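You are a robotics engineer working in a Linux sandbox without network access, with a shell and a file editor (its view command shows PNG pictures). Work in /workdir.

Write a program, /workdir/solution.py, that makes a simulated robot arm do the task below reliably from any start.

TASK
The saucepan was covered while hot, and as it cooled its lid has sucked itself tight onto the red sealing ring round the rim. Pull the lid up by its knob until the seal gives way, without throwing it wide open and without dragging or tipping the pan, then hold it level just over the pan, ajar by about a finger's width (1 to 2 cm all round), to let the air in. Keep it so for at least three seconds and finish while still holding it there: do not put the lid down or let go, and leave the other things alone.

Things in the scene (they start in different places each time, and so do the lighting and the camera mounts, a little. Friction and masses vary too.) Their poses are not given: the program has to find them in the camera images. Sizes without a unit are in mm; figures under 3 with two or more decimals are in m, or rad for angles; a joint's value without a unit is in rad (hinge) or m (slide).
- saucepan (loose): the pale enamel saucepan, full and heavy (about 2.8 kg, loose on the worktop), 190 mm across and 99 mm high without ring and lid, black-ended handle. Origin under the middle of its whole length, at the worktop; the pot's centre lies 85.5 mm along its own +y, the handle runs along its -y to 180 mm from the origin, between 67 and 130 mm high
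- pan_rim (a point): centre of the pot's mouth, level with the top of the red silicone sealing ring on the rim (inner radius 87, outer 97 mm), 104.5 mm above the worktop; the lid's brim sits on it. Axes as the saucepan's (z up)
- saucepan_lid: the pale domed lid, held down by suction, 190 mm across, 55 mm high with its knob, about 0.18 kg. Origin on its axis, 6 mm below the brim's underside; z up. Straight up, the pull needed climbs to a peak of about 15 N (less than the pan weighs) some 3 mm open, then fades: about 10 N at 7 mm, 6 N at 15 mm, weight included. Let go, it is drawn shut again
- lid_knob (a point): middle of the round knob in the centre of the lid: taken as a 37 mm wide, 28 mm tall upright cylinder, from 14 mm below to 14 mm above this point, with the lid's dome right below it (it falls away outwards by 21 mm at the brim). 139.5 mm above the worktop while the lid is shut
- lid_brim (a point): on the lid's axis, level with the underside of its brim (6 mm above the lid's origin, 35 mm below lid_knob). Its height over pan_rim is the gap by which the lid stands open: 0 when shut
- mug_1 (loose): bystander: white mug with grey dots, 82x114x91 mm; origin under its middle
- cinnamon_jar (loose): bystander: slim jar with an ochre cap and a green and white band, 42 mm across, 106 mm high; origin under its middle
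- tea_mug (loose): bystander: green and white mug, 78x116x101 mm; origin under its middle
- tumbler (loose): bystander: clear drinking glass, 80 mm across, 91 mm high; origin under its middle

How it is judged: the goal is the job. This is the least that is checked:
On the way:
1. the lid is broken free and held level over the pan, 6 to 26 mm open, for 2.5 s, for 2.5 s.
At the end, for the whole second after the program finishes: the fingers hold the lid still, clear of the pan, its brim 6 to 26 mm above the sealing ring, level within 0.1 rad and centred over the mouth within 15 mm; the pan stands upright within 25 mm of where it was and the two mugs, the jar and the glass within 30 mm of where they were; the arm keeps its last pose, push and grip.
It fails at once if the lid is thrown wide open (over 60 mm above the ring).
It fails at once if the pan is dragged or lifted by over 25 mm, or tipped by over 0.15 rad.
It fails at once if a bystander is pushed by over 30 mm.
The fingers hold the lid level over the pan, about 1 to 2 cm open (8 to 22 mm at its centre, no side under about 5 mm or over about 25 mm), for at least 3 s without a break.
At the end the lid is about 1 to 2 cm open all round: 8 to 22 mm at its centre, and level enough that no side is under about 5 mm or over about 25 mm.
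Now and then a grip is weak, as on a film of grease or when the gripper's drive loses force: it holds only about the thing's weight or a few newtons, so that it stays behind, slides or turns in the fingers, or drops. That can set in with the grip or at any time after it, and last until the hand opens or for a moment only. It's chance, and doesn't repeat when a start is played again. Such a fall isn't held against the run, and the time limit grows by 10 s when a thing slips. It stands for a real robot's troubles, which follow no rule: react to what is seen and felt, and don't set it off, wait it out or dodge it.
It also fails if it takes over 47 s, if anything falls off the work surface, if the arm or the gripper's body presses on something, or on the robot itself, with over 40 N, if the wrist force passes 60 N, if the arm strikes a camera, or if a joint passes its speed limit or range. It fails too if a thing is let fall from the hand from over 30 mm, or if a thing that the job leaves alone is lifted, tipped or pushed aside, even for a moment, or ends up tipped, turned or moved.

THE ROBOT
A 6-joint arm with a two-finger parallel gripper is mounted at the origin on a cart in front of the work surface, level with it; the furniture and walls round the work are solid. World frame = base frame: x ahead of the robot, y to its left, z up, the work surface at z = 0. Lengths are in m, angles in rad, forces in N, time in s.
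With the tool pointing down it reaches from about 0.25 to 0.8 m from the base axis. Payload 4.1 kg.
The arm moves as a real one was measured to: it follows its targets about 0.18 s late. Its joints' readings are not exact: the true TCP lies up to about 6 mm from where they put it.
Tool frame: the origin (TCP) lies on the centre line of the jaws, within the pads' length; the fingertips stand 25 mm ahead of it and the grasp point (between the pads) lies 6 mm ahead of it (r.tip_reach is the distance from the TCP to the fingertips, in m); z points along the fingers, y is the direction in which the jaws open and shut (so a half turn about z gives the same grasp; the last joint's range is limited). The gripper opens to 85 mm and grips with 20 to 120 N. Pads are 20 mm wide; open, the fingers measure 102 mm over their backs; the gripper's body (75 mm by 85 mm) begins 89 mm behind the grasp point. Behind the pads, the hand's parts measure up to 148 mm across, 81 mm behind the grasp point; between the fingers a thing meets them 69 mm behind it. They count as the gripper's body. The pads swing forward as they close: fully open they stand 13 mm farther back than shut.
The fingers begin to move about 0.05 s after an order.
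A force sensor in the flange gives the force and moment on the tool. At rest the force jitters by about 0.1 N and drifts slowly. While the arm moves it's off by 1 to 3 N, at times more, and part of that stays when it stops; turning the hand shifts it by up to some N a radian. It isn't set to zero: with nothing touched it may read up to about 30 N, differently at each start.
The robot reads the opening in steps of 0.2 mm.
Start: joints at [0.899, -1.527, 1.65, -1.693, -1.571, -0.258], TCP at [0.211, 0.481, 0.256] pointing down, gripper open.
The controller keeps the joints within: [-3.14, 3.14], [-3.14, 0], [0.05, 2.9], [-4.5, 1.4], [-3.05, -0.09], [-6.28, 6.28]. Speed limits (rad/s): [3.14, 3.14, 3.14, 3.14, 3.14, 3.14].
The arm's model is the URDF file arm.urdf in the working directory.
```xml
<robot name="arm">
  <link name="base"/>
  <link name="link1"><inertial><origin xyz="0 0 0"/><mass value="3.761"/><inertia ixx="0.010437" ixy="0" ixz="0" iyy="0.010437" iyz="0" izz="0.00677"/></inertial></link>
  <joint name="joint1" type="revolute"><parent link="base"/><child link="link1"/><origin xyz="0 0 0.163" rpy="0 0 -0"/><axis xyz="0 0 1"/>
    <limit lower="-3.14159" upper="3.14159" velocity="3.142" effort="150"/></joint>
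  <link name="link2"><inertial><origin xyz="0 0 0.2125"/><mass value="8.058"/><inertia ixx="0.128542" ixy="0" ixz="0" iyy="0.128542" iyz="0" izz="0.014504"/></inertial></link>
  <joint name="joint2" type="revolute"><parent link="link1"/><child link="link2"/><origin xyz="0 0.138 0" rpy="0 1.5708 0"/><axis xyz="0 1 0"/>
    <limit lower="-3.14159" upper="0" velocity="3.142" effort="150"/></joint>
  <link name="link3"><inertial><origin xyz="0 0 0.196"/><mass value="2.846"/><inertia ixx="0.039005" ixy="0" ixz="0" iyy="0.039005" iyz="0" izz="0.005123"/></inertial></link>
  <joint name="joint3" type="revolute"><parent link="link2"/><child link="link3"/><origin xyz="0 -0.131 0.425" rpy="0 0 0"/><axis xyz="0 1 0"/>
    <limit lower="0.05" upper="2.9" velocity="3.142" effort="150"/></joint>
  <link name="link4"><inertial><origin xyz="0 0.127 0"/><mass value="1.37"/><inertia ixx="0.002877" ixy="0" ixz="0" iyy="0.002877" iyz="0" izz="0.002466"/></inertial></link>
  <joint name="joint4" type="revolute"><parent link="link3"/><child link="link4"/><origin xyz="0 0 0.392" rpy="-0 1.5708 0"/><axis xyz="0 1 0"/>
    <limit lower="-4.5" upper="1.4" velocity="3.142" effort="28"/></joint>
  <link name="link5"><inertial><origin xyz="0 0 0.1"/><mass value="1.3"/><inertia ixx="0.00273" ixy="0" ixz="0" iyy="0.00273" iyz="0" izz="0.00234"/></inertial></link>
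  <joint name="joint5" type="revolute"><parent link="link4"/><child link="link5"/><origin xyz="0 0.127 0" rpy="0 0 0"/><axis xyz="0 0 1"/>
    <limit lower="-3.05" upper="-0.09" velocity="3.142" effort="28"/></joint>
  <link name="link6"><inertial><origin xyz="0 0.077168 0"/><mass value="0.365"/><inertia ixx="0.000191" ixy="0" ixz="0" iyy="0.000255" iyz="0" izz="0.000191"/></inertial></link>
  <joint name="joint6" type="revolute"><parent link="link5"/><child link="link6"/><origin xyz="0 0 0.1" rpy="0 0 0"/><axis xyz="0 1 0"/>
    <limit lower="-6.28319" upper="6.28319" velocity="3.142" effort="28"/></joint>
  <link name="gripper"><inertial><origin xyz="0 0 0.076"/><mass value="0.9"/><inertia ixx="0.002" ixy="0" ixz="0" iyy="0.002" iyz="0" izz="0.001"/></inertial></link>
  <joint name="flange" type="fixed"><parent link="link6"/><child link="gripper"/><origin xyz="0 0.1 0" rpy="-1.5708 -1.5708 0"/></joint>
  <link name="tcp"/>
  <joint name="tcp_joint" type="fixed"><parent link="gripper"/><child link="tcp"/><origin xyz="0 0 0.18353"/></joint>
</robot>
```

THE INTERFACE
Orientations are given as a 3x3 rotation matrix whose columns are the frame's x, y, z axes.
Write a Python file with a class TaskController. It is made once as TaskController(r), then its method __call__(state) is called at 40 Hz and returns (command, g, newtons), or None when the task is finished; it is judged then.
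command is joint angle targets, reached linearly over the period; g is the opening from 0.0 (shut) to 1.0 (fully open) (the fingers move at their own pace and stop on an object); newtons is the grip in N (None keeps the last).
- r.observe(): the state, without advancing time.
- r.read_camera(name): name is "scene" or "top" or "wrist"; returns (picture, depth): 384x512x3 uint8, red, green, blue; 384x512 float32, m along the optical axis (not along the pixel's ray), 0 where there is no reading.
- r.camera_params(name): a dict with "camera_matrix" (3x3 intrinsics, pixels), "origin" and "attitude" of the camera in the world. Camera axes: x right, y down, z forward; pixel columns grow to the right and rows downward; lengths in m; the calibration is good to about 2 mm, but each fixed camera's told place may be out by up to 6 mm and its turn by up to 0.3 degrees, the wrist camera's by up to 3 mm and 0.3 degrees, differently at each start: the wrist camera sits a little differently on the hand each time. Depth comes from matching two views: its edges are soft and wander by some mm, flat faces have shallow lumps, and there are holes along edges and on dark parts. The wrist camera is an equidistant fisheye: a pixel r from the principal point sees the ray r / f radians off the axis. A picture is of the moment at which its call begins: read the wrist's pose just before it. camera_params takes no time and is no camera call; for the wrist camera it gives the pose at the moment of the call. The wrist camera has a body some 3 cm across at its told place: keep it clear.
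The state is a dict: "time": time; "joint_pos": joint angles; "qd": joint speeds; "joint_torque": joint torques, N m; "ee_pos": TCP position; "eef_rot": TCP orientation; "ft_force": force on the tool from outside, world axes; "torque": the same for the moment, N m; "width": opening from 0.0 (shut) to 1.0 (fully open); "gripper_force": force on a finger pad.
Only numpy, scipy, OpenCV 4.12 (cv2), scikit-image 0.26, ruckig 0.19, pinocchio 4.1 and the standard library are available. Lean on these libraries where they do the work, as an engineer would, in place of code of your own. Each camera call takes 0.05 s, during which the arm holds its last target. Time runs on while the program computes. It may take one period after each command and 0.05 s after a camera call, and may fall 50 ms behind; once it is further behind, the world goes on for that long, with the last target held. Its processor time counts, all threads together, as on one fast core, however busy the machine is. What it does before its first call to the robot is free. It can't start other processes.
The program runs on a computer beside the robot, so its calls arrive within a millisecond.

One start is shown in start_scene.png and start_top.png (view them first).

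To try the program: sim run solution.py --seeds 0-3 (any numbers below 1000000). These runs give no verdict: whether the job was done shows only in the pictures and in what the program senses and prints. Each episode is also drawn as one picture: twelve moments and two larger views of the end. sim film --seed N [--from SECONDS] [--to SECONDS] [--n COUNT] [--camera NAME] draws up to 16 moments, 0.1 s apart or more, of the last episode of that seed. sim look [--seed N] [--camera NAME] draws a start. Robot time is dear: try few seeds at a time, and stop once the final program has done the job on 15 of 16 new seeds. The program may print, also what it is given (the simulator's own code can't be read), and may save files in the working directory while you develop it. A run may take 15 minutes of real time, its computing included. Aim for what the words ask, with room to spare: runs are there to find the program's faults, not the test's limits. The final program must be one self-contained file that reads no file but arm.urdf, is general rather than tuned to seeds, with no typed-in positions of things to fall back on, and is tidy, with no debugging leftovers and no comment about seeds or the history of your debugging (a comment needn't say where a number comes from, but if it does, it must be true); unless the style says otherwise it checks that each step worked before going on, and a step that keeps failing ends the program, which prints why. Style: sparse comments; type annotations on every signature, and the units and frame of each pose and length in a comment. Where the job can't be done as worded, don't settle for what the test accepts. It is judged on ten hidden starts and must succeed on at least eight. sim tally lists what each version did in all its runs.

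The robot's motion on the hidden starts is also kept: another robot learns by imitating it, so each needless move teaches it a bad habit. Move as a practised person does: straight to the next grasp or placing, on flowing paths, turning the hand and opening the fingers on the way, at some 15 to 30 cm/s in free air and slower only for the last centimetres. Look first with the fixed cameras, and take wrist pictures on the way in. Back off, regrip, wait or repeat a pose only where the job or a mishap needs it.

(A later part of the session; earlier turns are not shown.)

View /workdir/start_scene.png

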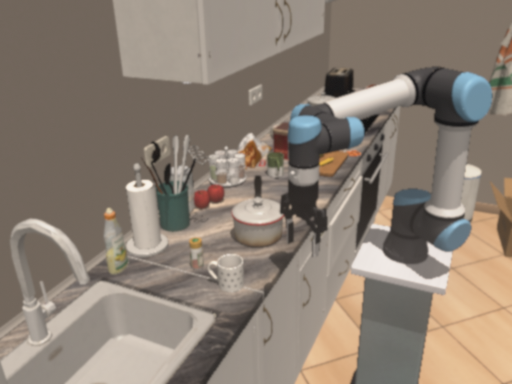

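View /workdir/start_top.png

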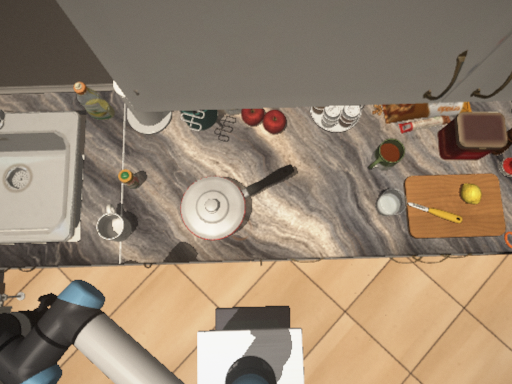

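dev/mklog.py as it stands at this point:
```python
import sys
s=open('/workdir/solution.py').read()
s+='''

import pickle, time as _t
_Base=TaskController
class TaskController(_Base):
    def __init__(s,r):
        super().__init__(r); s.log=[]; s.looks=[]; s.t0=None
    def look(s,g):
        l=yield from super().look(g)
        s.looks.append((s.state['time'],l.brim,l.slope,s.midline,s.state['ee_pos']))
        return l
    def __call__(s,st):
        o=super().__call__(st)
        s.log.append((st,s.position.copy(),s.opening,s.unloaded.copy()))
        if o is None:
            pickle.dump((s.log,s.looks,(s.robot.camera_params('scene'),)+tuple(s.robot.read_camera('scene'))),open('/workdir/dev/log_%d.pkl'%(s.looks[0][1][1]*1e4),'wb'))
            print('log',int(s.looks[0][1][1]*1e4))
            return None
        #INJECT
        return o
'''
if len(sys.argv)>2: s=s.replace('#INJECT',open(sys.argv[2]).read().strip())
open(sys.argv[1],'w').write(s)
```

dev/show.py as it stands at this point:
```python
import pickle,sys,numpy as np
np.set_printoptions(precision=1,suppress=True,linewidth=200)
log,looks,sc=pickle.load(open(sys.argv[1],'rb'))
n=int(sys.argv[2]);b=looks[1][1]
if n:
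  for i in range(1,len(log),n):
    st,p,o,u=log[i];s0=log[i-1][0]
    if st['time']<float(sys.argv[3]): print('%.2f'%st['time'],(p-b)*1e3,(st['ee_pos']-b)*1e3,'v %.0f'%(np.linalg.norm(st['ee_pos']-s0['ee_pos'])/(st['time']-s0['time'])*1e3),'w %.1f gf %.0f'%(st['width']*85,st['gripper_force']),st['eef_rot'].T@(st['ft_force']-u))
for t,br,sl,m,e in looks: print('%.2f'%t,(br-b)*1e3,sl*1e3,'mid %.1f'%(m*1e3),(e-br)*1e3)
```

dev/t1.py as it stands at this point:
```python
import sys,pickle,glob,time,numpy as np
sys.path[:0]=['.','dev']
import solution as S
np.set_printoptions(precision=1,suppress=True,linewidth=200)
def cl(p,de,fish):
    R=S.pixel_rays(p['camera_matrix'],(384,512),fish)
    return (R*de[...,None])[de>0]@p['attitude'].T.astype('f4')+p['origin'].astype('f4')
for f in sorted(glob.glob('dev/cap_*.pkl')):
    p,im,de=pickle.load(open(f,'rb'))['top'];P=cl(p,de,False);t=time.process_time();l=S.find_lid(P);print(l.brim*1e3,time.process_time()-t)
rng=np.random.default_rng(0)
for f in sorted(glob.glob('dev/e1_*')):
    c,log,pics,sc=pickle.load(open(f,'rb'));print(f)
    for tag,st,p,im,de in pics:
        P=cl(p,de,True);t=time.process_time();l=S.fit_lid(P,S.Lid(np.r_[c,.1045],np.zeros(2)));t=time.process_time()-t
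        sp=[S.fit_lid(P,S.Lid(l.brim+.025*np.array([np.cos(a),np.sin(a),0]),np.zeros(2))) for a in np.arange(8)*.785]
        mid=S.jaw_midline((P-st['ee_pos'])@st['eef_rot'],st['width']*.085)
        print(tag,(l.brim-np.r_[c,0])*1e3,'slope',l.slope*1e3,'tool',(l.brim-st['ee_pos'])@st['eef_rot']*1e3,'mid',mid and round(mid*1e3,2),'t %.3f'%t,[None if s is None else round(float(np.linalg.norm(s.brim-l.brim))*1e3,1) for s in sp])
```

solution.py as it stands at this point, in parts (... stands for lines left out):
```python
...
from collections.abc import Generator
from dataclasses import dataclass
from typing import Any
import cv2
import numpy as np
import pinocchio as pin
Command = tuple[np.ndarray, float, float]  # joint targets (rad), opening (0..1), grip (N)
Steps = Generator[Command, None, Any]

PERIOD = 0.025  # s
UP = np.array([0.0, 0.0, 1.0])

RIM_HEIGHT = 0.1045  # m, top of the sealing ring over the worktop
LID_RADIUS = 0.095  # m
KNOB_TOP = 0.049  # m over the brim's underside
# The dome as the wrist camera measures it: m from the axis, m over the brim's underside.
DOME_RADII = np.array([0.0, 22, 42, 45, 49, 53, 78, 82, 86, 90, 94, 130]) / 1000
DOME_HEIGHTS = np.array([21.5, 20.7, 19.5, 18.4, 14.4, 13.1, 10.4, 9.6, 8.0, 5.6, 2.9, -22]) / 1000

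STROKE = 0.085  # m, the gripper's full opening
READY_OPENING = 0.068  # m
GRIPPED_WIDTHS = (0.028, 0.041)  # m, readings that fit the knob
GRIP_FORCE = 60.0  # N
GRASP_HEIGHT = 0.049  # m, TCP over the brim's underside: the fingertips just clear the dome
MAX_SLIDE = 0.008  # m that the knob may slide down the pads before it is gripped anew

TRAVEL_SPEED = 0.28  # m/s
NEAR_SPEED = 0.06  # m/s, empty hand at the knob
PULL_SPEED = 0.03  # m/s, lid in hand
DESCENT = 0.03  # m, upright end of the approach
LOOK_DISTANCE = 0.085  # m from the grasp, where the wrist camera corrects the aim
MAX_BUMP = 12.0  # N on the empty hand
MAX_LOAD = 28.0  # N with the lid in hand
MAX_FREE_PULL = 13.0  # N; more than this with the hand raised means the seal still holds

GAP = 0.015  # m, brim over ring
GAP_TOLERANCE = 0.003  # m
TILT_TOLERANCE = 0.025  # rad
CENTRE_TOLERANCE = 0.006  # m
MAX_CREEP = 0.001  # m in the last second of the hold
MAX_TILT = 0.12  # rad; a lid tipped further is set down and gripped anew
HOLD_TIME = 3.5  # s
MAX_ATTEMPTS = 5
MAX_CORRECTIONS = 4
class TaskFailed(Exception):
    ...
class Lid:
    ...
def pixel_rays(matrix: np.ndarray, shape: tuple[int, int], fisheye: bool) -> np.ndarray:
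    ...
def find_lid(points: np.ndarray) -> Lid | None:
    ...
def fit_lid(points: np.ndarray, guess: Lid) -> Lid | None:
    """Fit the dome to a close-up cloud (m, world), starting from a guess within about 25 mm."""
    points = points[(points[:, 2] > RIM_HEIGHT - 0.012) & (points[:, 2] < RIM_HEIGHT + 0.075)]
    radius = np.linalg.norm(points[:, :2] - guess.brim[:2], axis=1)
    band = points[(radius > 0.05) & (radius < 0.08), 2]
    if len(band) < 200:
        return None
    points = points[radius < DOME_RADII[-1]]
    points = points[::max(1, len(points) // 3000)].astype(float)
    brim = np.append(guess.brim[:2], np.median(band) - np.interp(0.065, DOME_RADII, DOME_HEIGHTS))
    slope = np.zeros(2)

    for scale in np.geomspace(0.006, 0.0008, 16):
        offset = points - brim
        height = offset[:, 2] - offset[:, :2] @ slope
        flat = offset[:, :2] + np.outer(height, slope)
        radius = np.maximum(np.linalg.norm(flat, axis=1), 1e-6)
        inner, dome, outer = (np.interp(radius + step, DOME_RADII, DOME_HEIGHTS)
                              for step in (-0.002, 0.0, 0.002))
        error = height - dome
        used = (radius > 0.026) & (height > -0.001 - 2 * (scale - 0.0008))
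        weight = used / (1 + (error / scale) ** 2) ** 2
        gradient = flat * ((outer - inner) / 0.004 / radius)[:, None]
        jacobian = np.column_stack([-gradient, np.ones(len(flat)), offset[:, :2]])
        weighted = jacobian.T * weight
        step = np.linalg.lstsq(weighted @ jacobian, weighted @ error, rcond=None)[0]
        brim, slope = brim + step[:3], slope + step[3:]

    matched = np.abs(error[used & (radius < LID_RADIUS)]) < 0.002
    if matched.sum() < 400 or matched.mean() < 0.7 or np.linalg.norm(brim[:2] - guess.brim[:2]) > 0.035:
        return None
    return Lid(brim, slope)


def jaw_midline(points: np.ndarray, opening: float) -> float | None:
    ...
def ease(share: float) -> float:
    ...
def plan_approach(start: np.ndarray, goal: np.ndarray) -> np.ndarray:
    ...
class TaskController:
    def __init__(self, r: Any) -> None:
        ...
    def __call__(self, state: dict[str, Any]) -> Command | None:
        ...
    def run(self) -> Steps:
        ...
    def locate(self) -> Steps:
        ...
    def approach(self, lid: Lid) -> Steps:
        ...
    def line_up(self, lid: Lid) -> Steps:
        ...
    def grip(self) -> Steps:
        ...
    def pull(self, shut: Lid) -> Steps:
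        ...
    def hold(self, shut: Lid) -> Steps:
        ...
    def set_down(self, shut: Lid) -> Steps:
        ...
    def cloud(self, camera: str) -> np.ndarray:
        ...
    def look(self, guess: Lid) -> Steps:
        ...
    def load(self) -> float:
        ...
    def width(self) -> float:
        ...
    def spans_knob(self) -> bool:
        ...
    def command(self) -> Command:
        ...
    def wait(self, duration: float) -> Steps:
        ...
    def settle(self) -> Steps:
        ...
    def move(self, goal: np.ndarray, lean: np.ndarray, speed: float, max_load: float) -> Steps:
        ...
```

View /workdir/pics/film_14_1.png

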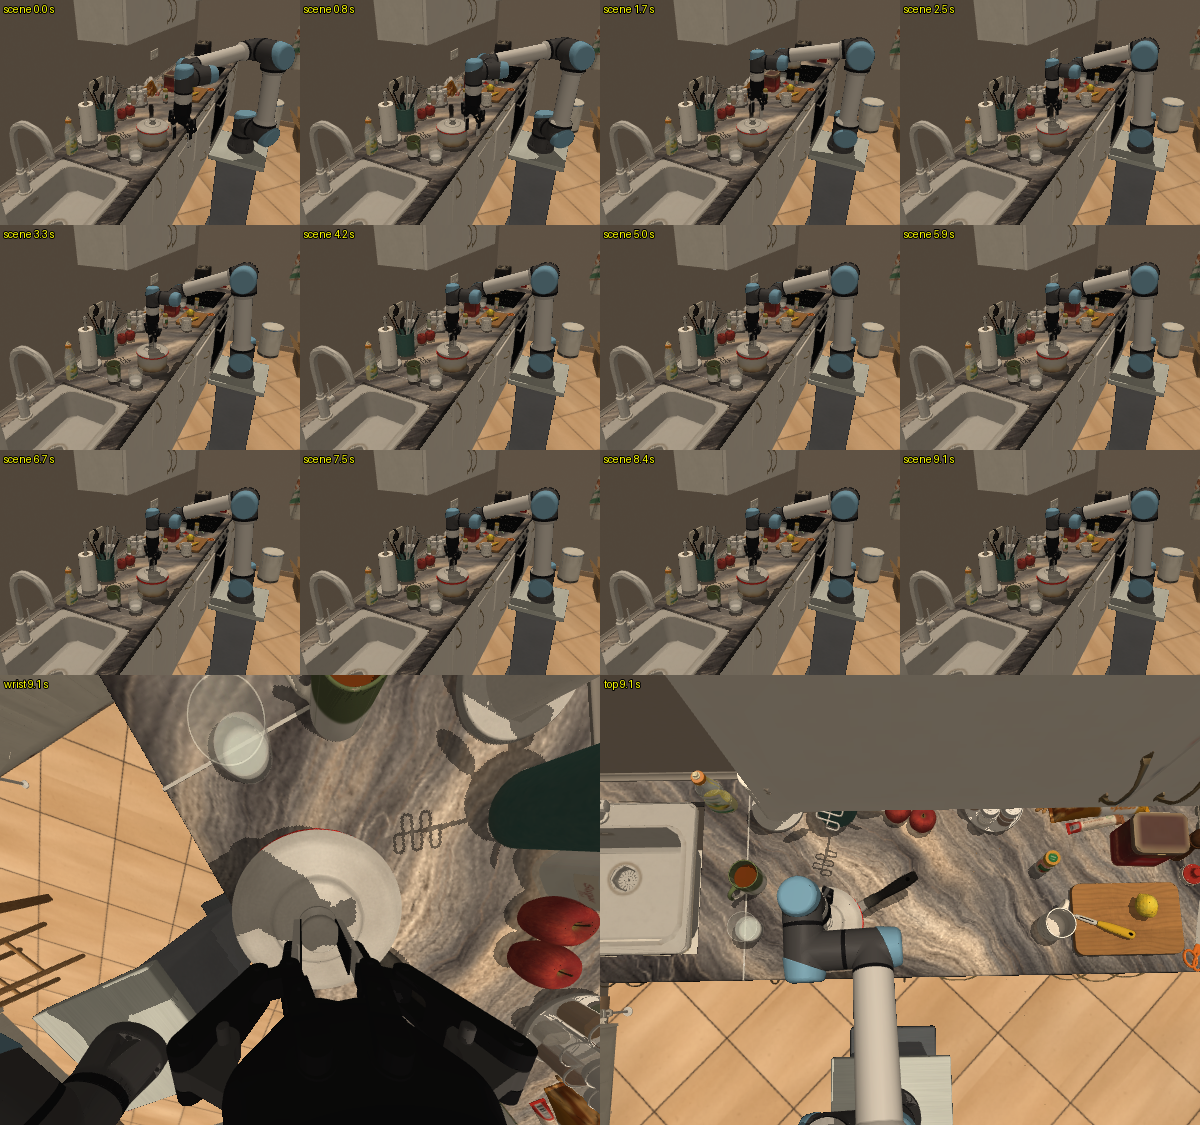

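```bash
cd /workdir; rm dev/log_*; cat > dev/inj.txt <<'E'
if s.t0 is None and len(s.looks)==6: s.t0=st['time']; s.k=0
        if s.t0 is not None:
            s.k+=1; y=s.looks[0][1][1]
            if y>.1:
                if s.k<12: o=(o[0],.45,o[2])
            elif y>-.03:
                if s.k<3: o=(o[0],.435,o[2])
            elif s.k<=10: s.lean=s.lean+np.array([.005,.004,0]); s.position=s.position-.0004*UP
E
python dev/mklog.py dev/inject.py dev/inj.txt; sim run dev/inject.py --seeds 1-3; for f in dev/log_*; do echo $f; python dev/show.py $f 0|head -18; done
```

```text
seed 1: ran (12.7 s)
  peaks (forces smoothed over 0.04 s; joint_speed as a share of its limit): {'wrist_N': 15.37, 'joint_speed': 0.19}
  printed:
    5.2 s: the knob slid in the fingers
    Holding the lid 14.4 mm open, tilted 0.003 rad, for 3.5 s
    log 1610
seed 2: ran (9.75 s)
  peaks (forces smoothed over 0.04 s; joint_speed as a share of its limit): {'wrist_N': 15.62, 'joint_speed': 0.21}
  printed:
    Holding the lid 14.3 mm open, tilted 0.001 rad, for 3.5 s
    log -206
seed 3: ran (11.57 s)
  peaks (forces smoothed over 0.04 s; joint_speed as a share of its limit): {'wrist_N': 15.19, 'joint_speed': 0.22}
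  printed:
    Holding the lid 14.3 mm open, tilted 0.012 rad, for 3.5 s
    log -397
seed 1 drawn, picture: /workdir/pics/film_17_1.png
seed 2 drawn, picture: /workdir/pics/film_17_2.png
seed 3 drawn, picture: /workdir/pics/film_17_3.png
3 run
dev/log_-206.pkl
2.27 [1.1 1.2 0.7] [10.6 -7.4] mid -0.3 [-45.1  68.2 129.4]
3.48 [0. 0. 0.] [ 8.7 -6. ] mid -0.4 [ 1.1  1.2 50.4]
4.85 [-0.1 -0.3 13.4] [ 6.8 -6.1] mid -0.4 [-0.2  0.4 49.9]
5.10 [-0.1 -0.4 14.3] [ 6.6 -5.9] mid -0.4 [-0.2  0.5 49.9]
5.35 [ 0.1 -0.4 14.3] [ 5.7 -4.1] mid -0.4 [-0.4  0.5 49.9]
5.60 [-0.  -0.4 14.3] [ 6.3 -5.3] mid -0.4 [-0.3  0.5 49.9]
5.85 [ 0.1 -0.3 14.3] [ 6.8 -6.4] mid -0.4 [-0.4  0.4 49.9]
6.10 [-0.  -0.5 14.3] [ 6.9 -5.3] mid -0.4 [-0.3  0.6 49.9]
6.35 [ 0.1 -0.4 14.3] [ 6.8 -5.1] mid -0.4 [-0.4  0.5 50. ]
6.60 [-0.1 -0.4 14.3] [ 6.8 -5.3] mid -0.4 [-0.2  0.5 50. ]
6.85 [-0.1 -0.3 14.3] [ 7.1 -6.2] mid -0.4 [-0.3  0.4 49.9]
7.10 [-0.1 -0.3 14.3] [ 6.8 -6.4] mid -0.4 [-0.3  0.4 49.9]
7.35 [ 0.2 -0.3 14.3] [ 5.5 -5.4] mid -0.4 [-0.5  0.4 50. ]
7.60 [ 0.  -0.2 14.3] [ 6.9 -6.1] mid -0.4 [-0.3  0.3 50. ]
7.85 [ 0.1 -0.3 14.3] [ 5.3 -6.7] mid -0.4 [-0.4  0.4 49.9]
8.10 [ 0.  -0.3 14.3] [ 6.6 -5.8] mid -0.4 [-0.3  0.4 49.9]
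8.35 [-0.  -0.3 14.3] [ 7.4 -6.5] mid -0.4 [-0.3  0.4 49.9]
dev/log_-397.pkl
2.27 [1.3 0.9 0.6] [ 3.5 -4.8] mid -0.9 [-47.1  68.  128.2]
3.48 [0. 0. 0.] [ 4.1 -6.2] mid -0.9 [ 1.3  0.9 50.4]
4.88 [-0.  -0.1 13.7] [ 1.5 -6.7] mid -0.9 [-0.3  0.2 49.9]
5.12 [-0.1 -0.  14.3] [ 1.1 -6.7] mid -0.9 [-0.2  0.1 49.9]
5.38 [-0.1 -0.2 14.4] [ 1.6 -5.7] mid -0.9 [-0.2  0.3 49.9]
5.62 [-0.1 -0.2 14.4] [ 1.1 -6.6] mid -0.9 [-0.2  0.3 49.9]
5.88 [-0.5  0.3 13.7] [-4.8  1.6] mid -0.9 [ 0.2 -0.1 49.9]
6.12 [-1.6  1.7 11.2] [-31.6  33.9] mid -0.9 [ 1.3 -1.6 49.9]
6.67 [-0.8  0.9 13.7] [-8.9 10.9] mid -0.9 [ 0.4 -0.5 49.9]
6.92 [-0.6  0.6 14.3] [-3.2  4.3] mid -0.9 [ 0.1 -0.2 49.9]
7.17 [-0.6  0.6 14.3] [-2.4  3.8] mid -0.9 [ 0.1 -0.2 49.9]
7.42 [-0.4  0.7 14.3] [-3.1  3.4] mid -0.9 [-0.  -0.3 49.9]
7.67 [-0.7  0.6 14.3] [-2.4  4.1] mid -0.9 [ 0.2 -0.3 49.9]
7.92 [-0.6  0.6 14.3] [-2.7  3.7] mid -0.9 [ 0.1 -0.2 49.9]
8.18 [-0.5  0.6 14.3] [-3.5  3.9] mid -0.9 [ 0.  -0.2 49.9]
8.43 [-0.4  0.4 14.3] [-3.6  3.8] mid -0.9 [-0.1 -0.  49.9]
8.68 [-0.6  0.6 14.3] [-2.4  3.9] mid -0.9 [ 0.1 -0.2 49.9]
8.93 [-0.5  0.7 14.3] [-2.1  3.4] mid -0.9 [-0.  -0.2 49.9]
dev/log_1610.pkl
1.65 [0.8 1.3 0.6] [ 6.  -1.3] mid -2.8 [-63.1  65.5 129.9]
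2.85 [0. 0. 0.] [ 6.  -3.3] mid -2.8 [ 0.8  1.3 50.4]
4.25 [-0.3 -0.6 13.7] [ 3.6 -2.7] mid -2.8 [ 0.   0.5 49.9]
4.50 [-0.2 -0.6 14.3] [ 2.9 -2.8] mid -2.8 [-0.1  0.5 49.8]
4.75 [-0.4 -0.4 14.4] [ 3.3 -3.6] mid -2.8 [ 0.1  0.3 49.9]
5.00 [-0.1 -0.5 14.4] [ 3.  -2.3] mid -2.8 [-0.2  0.5 49.8]
5.25 [-0.5 -0.7  0. ] [ 6.1 -2.8] mid -2.8 [ 0.5  0.7 64.7]
5.30 [-0.3 -0.4  0.1] [ 5.3 -4.4] mid -2.8 [ 0.3  0.4 64.6]
5.67 [-0.4 -0.6  0. ] [ 6.3 -3.3] mid -2.8 [ 0.5  0.6 64.7]
6.40 [-0.7 -0.5  0. ] [ 6.7 -2.5] mid -2.8 [ 0.3 -0.1 49.7]
7.80 [-0.   0.1 13.7] [ 3.4 -3.4] mid -2.8 [-0.3 -0.1 49.8]
8.05 [-0.2  0.2 14.3] [ 3.3 -2.8] mid -2.8 [-0.1 -0.2 49.8]
8.30 [-0.2  0.2 14.4] [ 3.6 -3.3] mid -2.8 [-0.1 -0.2 49.8]
8.55 [-0.2  0.2 14.4] [ 3.5 -3. ] mid -2.8 [-0.1 -0.2 49.8]
8.80 [-0.3 -0.1 14.4] [ 3.6 -2. ] mid -2.8 [-0.   0.1 49.8]
9.05 [-0.1 -0.  14.4] [ 2.5 -2.7] mid -2.8 [-0.2  0.  49.8]
9.30 [-0.3  0.2 14.4] [ 3.6 -3.3] mid -2.8 [ 0.  -0.2 49.8]
9.55 [-0.2  0.1 14.4] [ 2.9 -2.9] mid -2.8 [-0.1 -0.1 49.8]
```

```bash
cd /workdir; python - <<'E'
s=open('solution.py').read()
s=s.replace("""# The dome as the wrist camera measures it: m from the axis, m over the brim's underside.
""","""# The dome as the wrist camera measures it: m from the axis, m over the brim's underside.
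# The last point carries the slope on past the brim, which draws in a fit that starts off centre.
""").replace("MAX_BUMP = 12.0","MAX_BUMP = 15.0")
s=s.replace("for step in (-0.002, 0.0, 0.002))","for shift in (-0.002, 0.0, 0.002))").replace("np.interp(radius + step, DOME","np.interp(radius + shift, DOME")
s=s.replace("""    for scale in np.geomspace(0.006, 0.0008, 16):
""","""    coarse, fine = 0.006, 0.0008  # m, the robust weights' scale
    for scale in np.geomspace(coarse, fine, 16):
""").replace("used = (radius > 0.026) & (height > -0.001 - 2 * (scale - 0.0008))","used = (radius > 0.026) & (height > -0.001 - 2 * (scale - fine))  # neither knob nor pan")
s=s.replace("""GAP_TOLERANCE = 0.003  # m
""","""GAP_TOLERANCE = 0.003  # m
""").replace("MAX_FREE_PULL = 13.0  # N; more than this with the hand raised means the seal still holds","MAX_FREE_PULL = 13.0  # N; more than this with the hand raised means the seal still holds")
open('solution.py','w').write(s)
E
cat > dev/t2.py <<'E'
exec(open('dev/t1.py').read().split("for f in sorted")[0])
import pinocchio as pin
c,log,pics,sc=pickle.load(open('dev/e1_1670.pkl','rb'));tag,st,p,im,de=pics[-1]
P=cl(p,de,True);g=S.Lid(np.r_[c,.1045],np.zeros(2));l=S.fit_lid(P,g)
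m=(np.linalg.norm(P[:,:2]-l.brim[:2],axis=1)<.098)&(P[:,2]>.115)&(P[:,2]<.145);o=l.brim+[0,0,.04]
for a in (.05,.1,.15,.2,.3):
    out=[]
    for b in np.arange(6)*1.047:
        Q=P.copy();Q[m]=(P[m]-o)@pin.exp3(a*np.array([np.cos(b),np.sin(b),0])).T+o
        k=S.fit_lid(Q,g);out.append(k and round(float(np.linalg.norm(k.slope-l.slope)),3))
    print(a,out)
E
python dev/t2.py; sim run solution.py --seeds 100-107
```

```text
0.05 [0.05, 0.05, 0.05, 0.05, 0.05, 0.05]
0.1 [0.1, 0.1, 0.1, 0.1, 0.1, 0.1]
0.15 [0.151, 0.151, 0.151, 0.151, 0.151, 0.151]
0.2 [0.203, 0.203, 0.202, 0.202, 0.202, 0.203]
0.3 [0.309, 0.309, 0.308, 0.309, 0.308, 0.31]
seed 100: ran (9.5 s)
  peaks (forces smoothed over 0.04 s; joint_speed as a share of its limit): {'wrist_N': 15.47, 'joint_speed': 0.2}
  printed:
    Holding the lid 14.3 mm open, tilted 0.002 rad, for 3.5 s
seed 101: ran (9.62 s)
  peaks (forces smoothed over 0.04 s; joint_speed as a share of its limit): {'wrist_N': 15.48, 'joint_speed': 0.21}
  printed:
    Holding the lid 14.3 mm open, tilted 0.002 rad, for 3.5 s
seed 102: ran (9.45 s)
  peaks (forces smoothed over 0.04 s; joint_speed as a share of its limit): {'wrist_N': 15.18, 'joint_speed': 0.2}
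  printed:
    Holding the lid 14.4 mm open, tilted 0.002 rad, for 3.5 s
seed 103: ran (9.7 s)
  peaks (forces smoothed over 0.04 s; joint_speed as a share of its limit): {'wrist_N': 14.97, 'joint_speed': 0.22}
  printed:
    Holding the lid 14.4 mm open, tilted 0.003 rad, for 3.5 s
seed 104: ran (9.4 s)
  peaks (forces smoothed over 0.04 s; joint_speed as a share of its limit): {'wrist_N': 15.1, 'joint_speed': 0.19}
  printed:
    Holding the lid 14.4 mm open, tilted 0.003 rad, for 3.5 s
seed 105: ran (9.12 s)
  peaks (forces smoothed over 0.04 s; joint_speed as a share of its limit): {'wrist_N': 14.76, 'joint_speed': 0.18}
  printed:
    Holding the lid 14.4 mm open, tilted 0.002 rad, for 3.5 s
seed 106: ran (10.17 s)
  peaks (forces smoothed over 0.04 s; joint_speed as a share of its limit): {'wrist_N': 14.48, 'joint_speed': 0.22}
  printed:
    Holding the lid 14.4 mm open, tilted 0.002 rad, for 3.7 s
seed 107: ran (9.52 s)
  peaks (forces smoothed over 0.04 s; joint_speed as a share of its limit): {'wrist_N': 15.57, 'joint_speed': 0.21}
  printed:
    Holding the lid 14.4 mm open, tilted 0.003 rad, for 3.5 s
seed 100 drawn, picture: /workdir/pics/film_25_100.png
seed 101 drawn, picture: /workdir/pics/film_25_101.png
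seed 102 drawn, picture: /workdir/pics/film_25_102.png
seed 103 drawn, picture: /workdir/pics/film_25_103.png
seed 104 drawn, picture: /workdir/pics/film_25_104.png
seed 105 drawn, picture: /workdir/pics/film_25_105.png
seed 106 drawn, picture: /workdir/pics/film_25_106.png
seed 107 drawn, picture: /workdir/pics/film_25_107.png
8 run
```

```bash
cd /workdir; sim run solution.py --seeds 108-115
```

```text
seed 108: ran (9.45 s)
  peaks (forces smoothed over 0.04 s; joint_speed as a share of its limit): {'wrist_N': 15.41, 'joint_speed': 0.2}
  printed:
    Holding the lid 14.3 mm open, tilted 0.002 rad, for 3.5 s
seed 109: ran (11.72 s)
  peaks (forces smoothed over 0.04 s; joint_speed as a share of its limit): {'wrist_N': 14.58, 'joint_speed': 0.19}
  printed:
    4.4 s: the knob slid in the fingers
    Holding the lid 14.4 mm open, tilted 0.003 rad, for 3.5 s
seed 110: ran (9.5 s)
  peaks (forces smoothed over 0.04 s; joint_speed as a share of its limit): {'wrist_N': 15.25, 'joint_speed': 0.2}
  printed:
    Holding the lid 14.4 mm open, tilted 0.002 rad, for 3.5 s
seed 111: ran (9.77 s)
  peaks (forces smoothed over 0.04 s; joint_speed as a share of its limit): {'wrist_N': 15.61, 'joint_speed': 0.22}
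  printed:
    Holding the lid 14.4 mm open, tilted 0.003 rad, for 3.5 s
seed 112: ran (9.22 s)
  peaks (forces smoothed over 0.04 s; joint_speed as a share of its limit): {'wrist_N': 14.53, 'joint_speed': 0.19}
  printed:
    Holding the lid 14.4 mm open, tilted 0.002 rad, for 3.5 s
seed 113: ran (9.77 s)
  peaks (forces smoothed over 0.04 s; joint_speed as a share of its limit): {'wrist_N': 14.59, 'joint_speed': 0.22}
  printed:
    Holding the lid 14.5 mm open, tilted 0.004 rad, for 3.5 s
seed 114: ran (10.05 s)
  peaks (forces smoothed over 0.04 s; joint_speed as a share of its limit): {'wrist_N': 14.82, 'joint_speed': 0.22}
  printed:
    Holding the lid 14.4 mm open, tilted 0.002 rad, for 3.7 s
seed 115: ran (9.4 s)
  peaks (forces smoothed over 0.04 s; joint_speed as a share of its limit): {'wrist_N': 14.51, 'joint_speed': 0.2}
  printed:
    Holding the lid 14.5 mm open, tilted 0.002 rad, for 3.5 s
seed 108 drawn, picture: /workdir/pics/film_33_108.png
seed 109 drawn, picture: /workdir/pics/film_33_109.png
seed 110 drawn, picture: /workdir/pics/film_33_110.png
seed 111 drawn, picture: /workdir/pics/film_33_111.png
seed 112 drawn, picture: /workdir/pics/film_33_112.png
seed 113 drawn, picture: /workdir/pics/film_33_113.png
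seed 114 drawn, picture: /workdir/pics/film_33_114.png
seed 115 drawn, picture: /workdir/pics/film_33_115.png
8 run
```

```bash
cd /workdir; python - <<'E'
import cv2,glob,numpy as np
fs=sorted(glob.glob('pics/film_25_*')+glob.glob('pics/film_33_*'),key=lambda f:f[-7:])
T=[]
for f in fs:
    I=cv2.imread(f)
    a=cv2.resize(I[95:185,95:215],None,fx=2,fy=2,interpolation=cv2.INTER_CUBIC);b=cv2.resize(I[545:635,995:1115],None,fx=2,fy=2,interpolation=cv2.INTER_CUBIC)
    t=np.hstack([a,b]);cv2.putText(t,f[-7:-4],(4,16),0,.6,(0,255,255),2);T.append(t)
cv2.imwrite('dev/a.png',np.vstack([np.hstack(T[i:i+4]) for i in range(0,16,4)]))
E
sim film --seed 109 --from 3 --to 7.5 --n 12 --camera wrist; sim tally; sed -n 1,135p solution.py
```

View /workdir/dev/a.png

View /workdir/pics/film_33_109.png

```text
picture: /workdir/pics/part_0_109.png
version 1, dev/cap.py: 8 runs, on seeds 0-7; peak wrist force 0 N, highest fall 0 mm, largest shift of a thing to be left alone 0 mm
version 2, dev/exp1.py: 3 runs, on seeds 0-2; peak wrist force 19 N, highest fall 0 mm, largest shift of a thing to be left alone 11 mm
version 3, dev/logged.py: 3 runs, on seeds 1-3; peak wrist force 16 N, highest fall 0 mm, largest shift of a thing to be left alone 0 mm
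version 4, dev/inject.py: 3 runs, on seeds 1-3; peak wrist force 16 N, highest fall 6 mm, largest shift of a thing to be left alone 0 mm
version 5, solution.py as it stands: 16 runs, on seeds 100-115; peak wrist force 16 N, highest fall 0 mm, largest shift of a thing to be left alone 0 mm
"""Pull a saucepan's stuck lid free by its knob and hold it ajar.

Lengths are in m, angles in rad, forces in N and times in s. Positions and
orientations are in the world (base) frame unless a comment names another.
"""
from collections.abc import Generator
from dataclasses import dataclass
from typing import Any

import cv2
import numpy as np
import pinocchio as pin

Command = tuple[np.ndarray, float, float]  # joint targets (rad), opening (0..1), grip (N)
Steps = Generator[Command, None, Any]

PERIOD = 0.025  # s
UP = np.array([0.0, 0.0, 1.0])

RIM_HEIGHT = 0.1045  # m, top of the sealing ring over the worktop
LID_RADIUS = 0.095  # m
KNOB_TOP = 0.049  # m over the brim's underside
# The dome as the wrist camera measures it: m from the axis, m over the brim's underside.
# The last point carries the slope on past the brim, which draws in a fit that starts off centre.
DOME_RADII = np.array([0.0, 22, 42, 45, 49, 53, 78, 82, 86, 90, 94, 130]) / 1000
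DOME_HEIGHTS = np.array([21.5, 20.7, 19.5, 18.4, 14.4, 13.1, 10.4, 9.6, 8.0, 5.6, 2.9, -22]) / 1000

STROKE = 0.085  # m, the gripper's full opening
READY_OPENING = 0.068  # m
GRIPPED_WIDTHS = (0.028, 0.041)  # m, readings that fit the knob
GRIP_FORCE = 60.0  # N
GRASP_HEIGHT = 0.049  # m, TCP over the brim's underside: the fingertips just clear the dome
MAX_SLIDE = 0.008  # m that the knob may slide down the pads before it is gripped anew

TRAVEL_SPEED = 0.28  # m/s
NEAR_SPEED = 0.06  # m/s, empty hand at the knob
PULL_SPEED = 0.03  # m/s, lid in hand
DESCENT = 0.03  # m, upright end of the approach
LOOK_DISTANCE = 0.085  # m from the grasp, where the wrist camera corrects the aim
MAX_BUMP = 15.0  # N on the empty hand
MAX_LOAD = 28.0  # N with the lid in hand
MAX_FREE_PULL = 13.0  # N; more than this with the hand raised means the seal still holds

GAP = 0.015  # m, brim over ring
GAP_TOLERANCE = 0.003  # m
TILT_TOLERANCE = 0.025  # rad
CENTRE_TOLERANCE = 0.006  # m
MAX_CREEP = 0.001  # m in the last second of the hold
MAX_TILT = 0.12  # rad; a lid tipped further is set down and gripped anew
HOLD_TIME = 3.5  # s
MAX_ATTEMPTS = 5
MAX_CORRECTIONS = 4


class TaskFailed(Exception):
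    """A step failed for good."""


@dataclass
class Lid:
    brim: np.ndarray  # m, world: on the lid's axis, level with the brim's underside
    slope: np.ndarray  # dz/dx and dz/dy of the brim's plane, world


def pixel_rays(matrix: np.ndarray, shape: tuple[int, int], fisheye: bool) -> np.ndarray:
    """Each pixel's ray in the camera frame, scaled to unit depth."""
    rows, cols = np.indices(shape)
    x, y = (cols - matrix[0, 2]) / matrix[0, 0], (rows - matrix[1, 2]) / matrix[1, 1]
    if fisheye:
        angle = np.maximum(np.hypot(x, y), 1e-9)
        x, y = x * np.tan(angle) / angle, y * np.tan(angle) / angle
    return np.stack([x, y, np.ones(shape)], axis=-1).astype(np.float32)


def find_lid(points: np.ndarray) -> Lid | None:
    """Find the shut lid as a lone disc at its height in an overhead cloud (m, world)."""
    cell, reach = 0.004, 0.8  # m
    points = points[(points[:, 0] > 0) & (points[:, 0] < reach) & (np.abs(points[:, 1]) < reach)]
    worktop = points[np.abs(points[:, 2]) < 0.03, 2]
    if len(worktop) < 500:
        return None
    height = points[:, 2] - np.median(worktop) - RIM_HEIGHT
    raised = points[(height > -0.012) & (height < KNOB_TOP + 0.012), :2]
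    corner = np.array([0.0, -reach])
    grid = np.zeros((int(reach / cell) + 1, int(2 * reach / cell) + 1), np.float32)
    grid[tuple(((raised - corner) / cell).astype(int).T)] = 1

    radius = np.hypot(*(np.indices((63, 63)) - 31)) * cell
    disc = radius < LID_RADIUS
    surround = ~disc & (radius < LID_RADIUS + 0.03)
    score = cv2.filter2D(grid, -1, disc / disc.sum() - surround / surround.sum())
    if score.max() < 0.55:
        return None
    centre = corner + (np.array(np.unravel_index(score.argmax(), score.shape)) + 0.5) * cell
    for _ in range(4):
        centre = raised[np.linalg.norm(raised - centre, axis=1) < LID_RADIUS + 0.006].mean(axis=0)
    return Lid(np.append(centre, RIM_HEIGHT), np.zeros(2))


def fit_lid(points: np.ndarray, guess: Lid) -> Lid | None:
    """Fit the dome to a close-up cloud (m, world), starting from a guess within about 25 mm."""
    points = points[(points[:, 2] > RIM_HEIGHT - 0.012) & (points[:, 2] < RIM_HEIGHT + 0.075)]
    radius = np.linalg.norm(points[:, :2] - guess.brim[:2], axis=1)
    band = points[(radius > 0.05) & (radius < 0.08), 2]
    if len(band) < 200:
        return None
    points = points[radius < DOME_RADII[-1]]
    points = points[::max(1, len(points) // 3000)].astype(float)
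    brim = np.append(guess.brim[:2], np.median(band) - np.interp(0.065, DOME_RADII, DOME_HEIGHTS))
    slope = np.zeros(2)

    coarse, fine = 0.006, 0.0008  # m, the robust weights' scale
    for scale in np.geomspace(coarse, fine, 16):
        offset = points - brim
        height = offset[:, 2] - offset[:, :2] @ slope
        flat = offset[:, :2] + np.outer(height, slope)
        radius = np.maximum(np.linalg.norm(flat, axis=1), 1e-6)
        inner, dome, outer = (np.interp(radius + shift, DOME_RADII, DOME_HEIGHTS)
                              for shift in (-0.002, 0.0, 0.002))
        error = height - dome
        used = (radius > 0.026) & (height > -0.001 - 2 * (scale - fine))  # neither knob nor pan
        weight = used / (1 + (error / scale) ** 2) ** 2
        gradient = flat * ((outer - inner) / 0.004 / radius)[:, None]
        jacobian = np.column_stack([-gradient, np.ones(len(flat)), offset[:, :2]])
        weighted = jacobian.T * weight
        step = np.linalg.lstsq(weighted @ jacobian, weighted @ error, rcond=None)[0]
        brim, slope = brim + step[:3], slope + step[3:]

    matched = np.abs(error[used & (radius < LID_RADIUS)]) < 0.002
    if matched.sum() < 400 or matched.mean() < 0.7 or np.linalg.norm(brim[:2] - guess.brim[:2]) > 0.035:
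        return None
    return Lid(brim, slope)


def jaw_midline(points: np.ndarray, opening: float) -> float | None:
```

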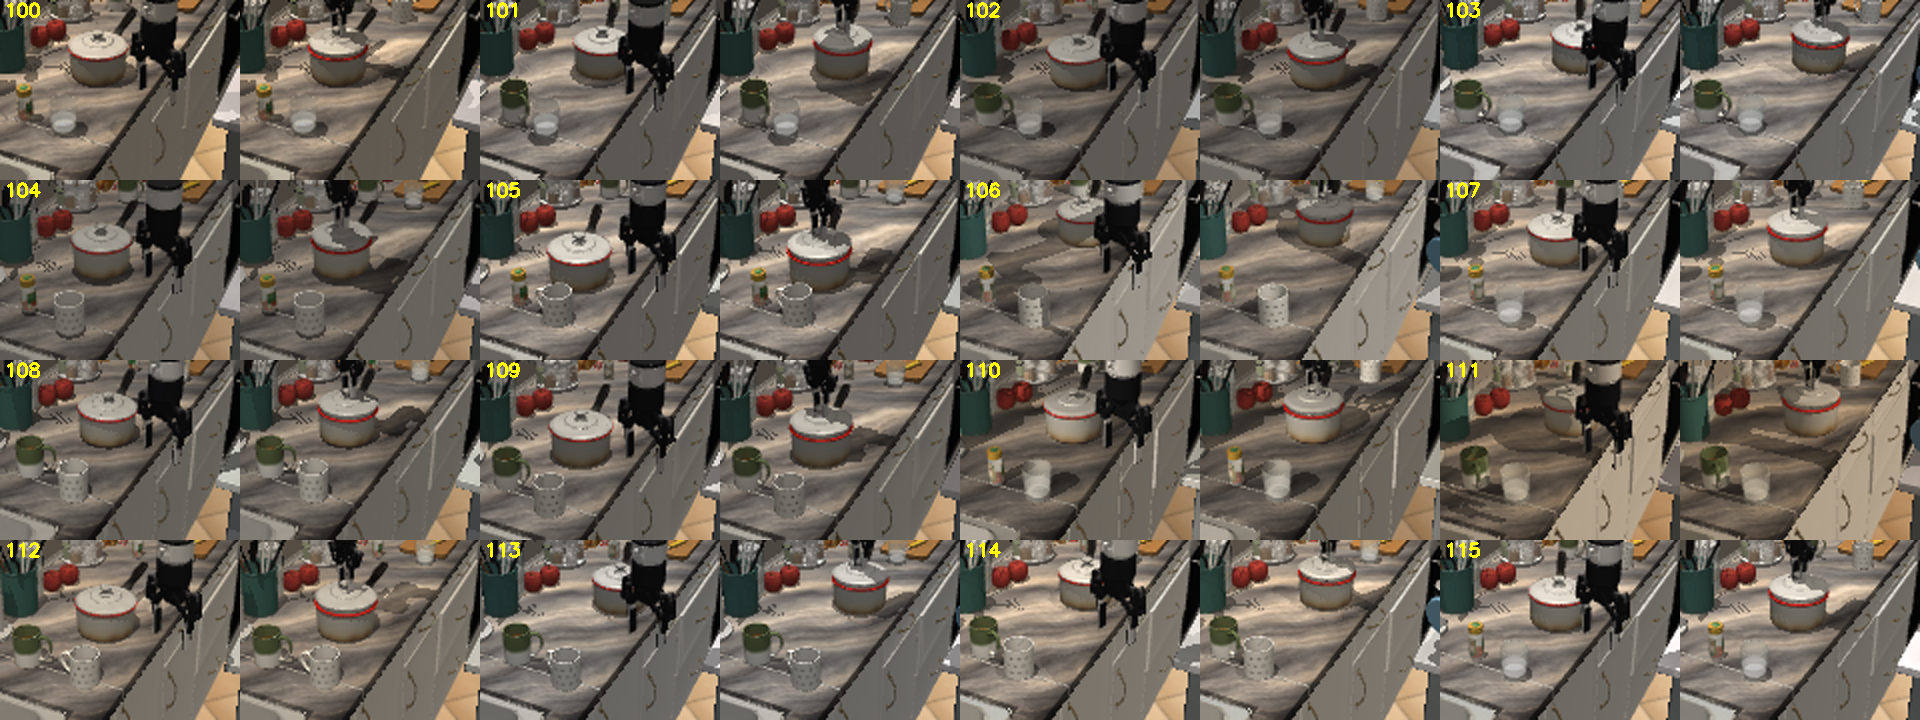

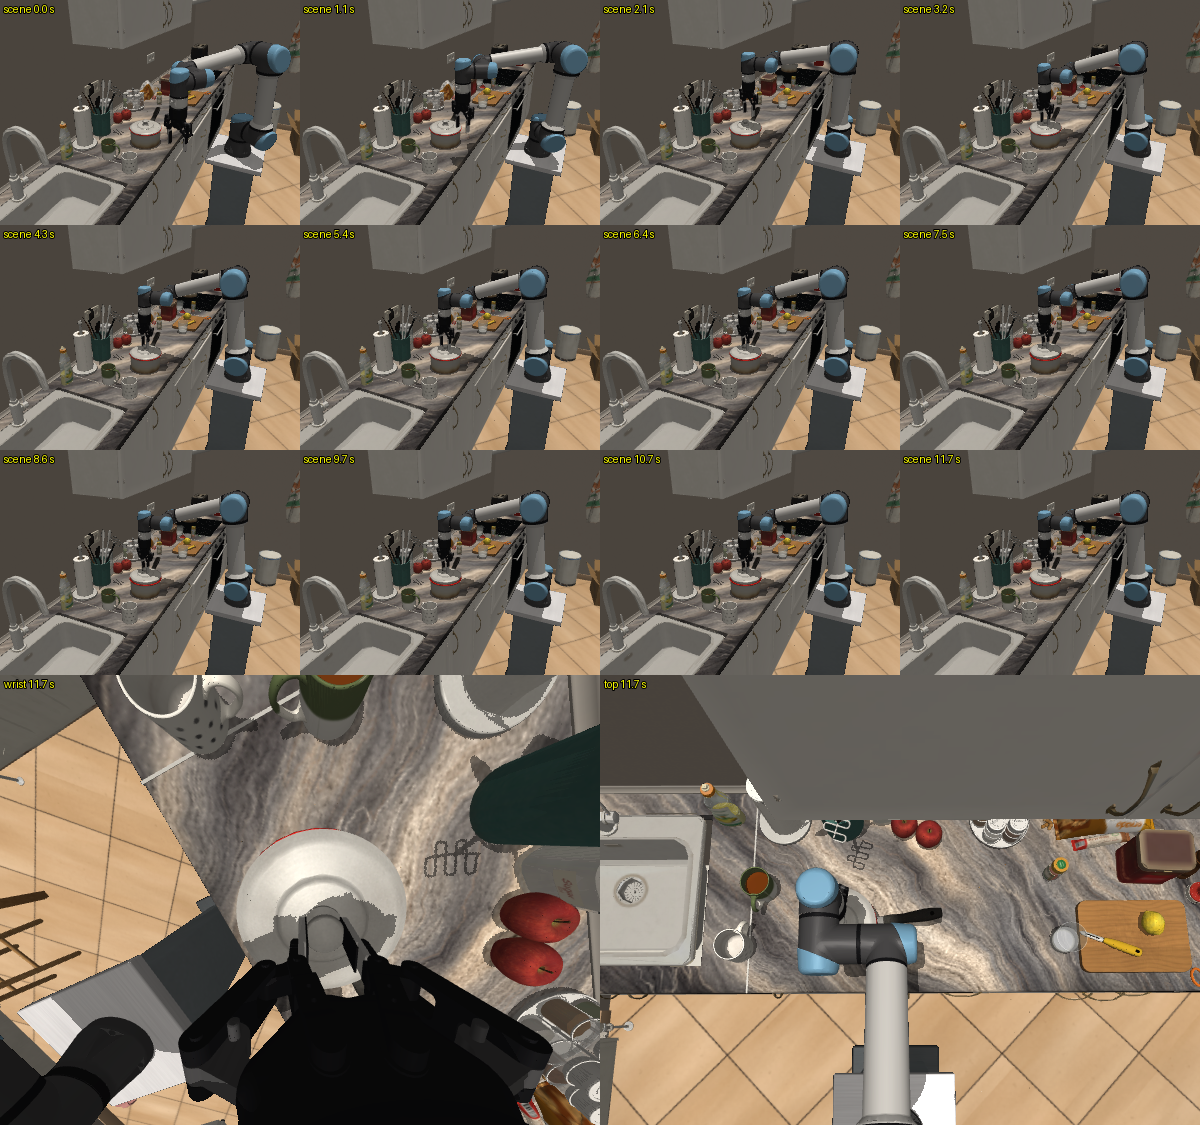

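```bash
cd /workdir; cat > dev/t3.py <<'E'
exec(open('dev/t1.py').read().split("for f in sorted")[0])
import cv2
f0=cv2.filter2D
def spy(*a):
    s=f0(*a);t=s.copy();i,j=np.unravel_index(s.argmax(),s.shape);t[max(0,i-25):i+25,max(0,j-25):j+25]=0;print('best %.2f other %.2f'%(s.max(),t.max()));return s
cv2.filter2D=spy
for f in sorted(glob.glob('dev/cap_*.pkl')):
    p,im,de=pickle.load(open(f,'rb'))['top'];S.find_lid(cl(p,de,False))
E
python dev/t3.py; rm -rf __pycache__; sim tally | tail -1
```

```text
best 0.94 other 0.51
best 0.94 other 0.47
best 0.93 other 0.47
best 0.92 other 0.48
best 0.93 other 0.47
best 0.94 other 0.48
best 0.94 other 0.46
best 0.93 other 0.47
version 5, solution.py as it stands: 16 runs, on seeds 100-115; peak wrist force 16 N, highest fall 0 mm, largest shift of a thing to be left alone 0 mm
```

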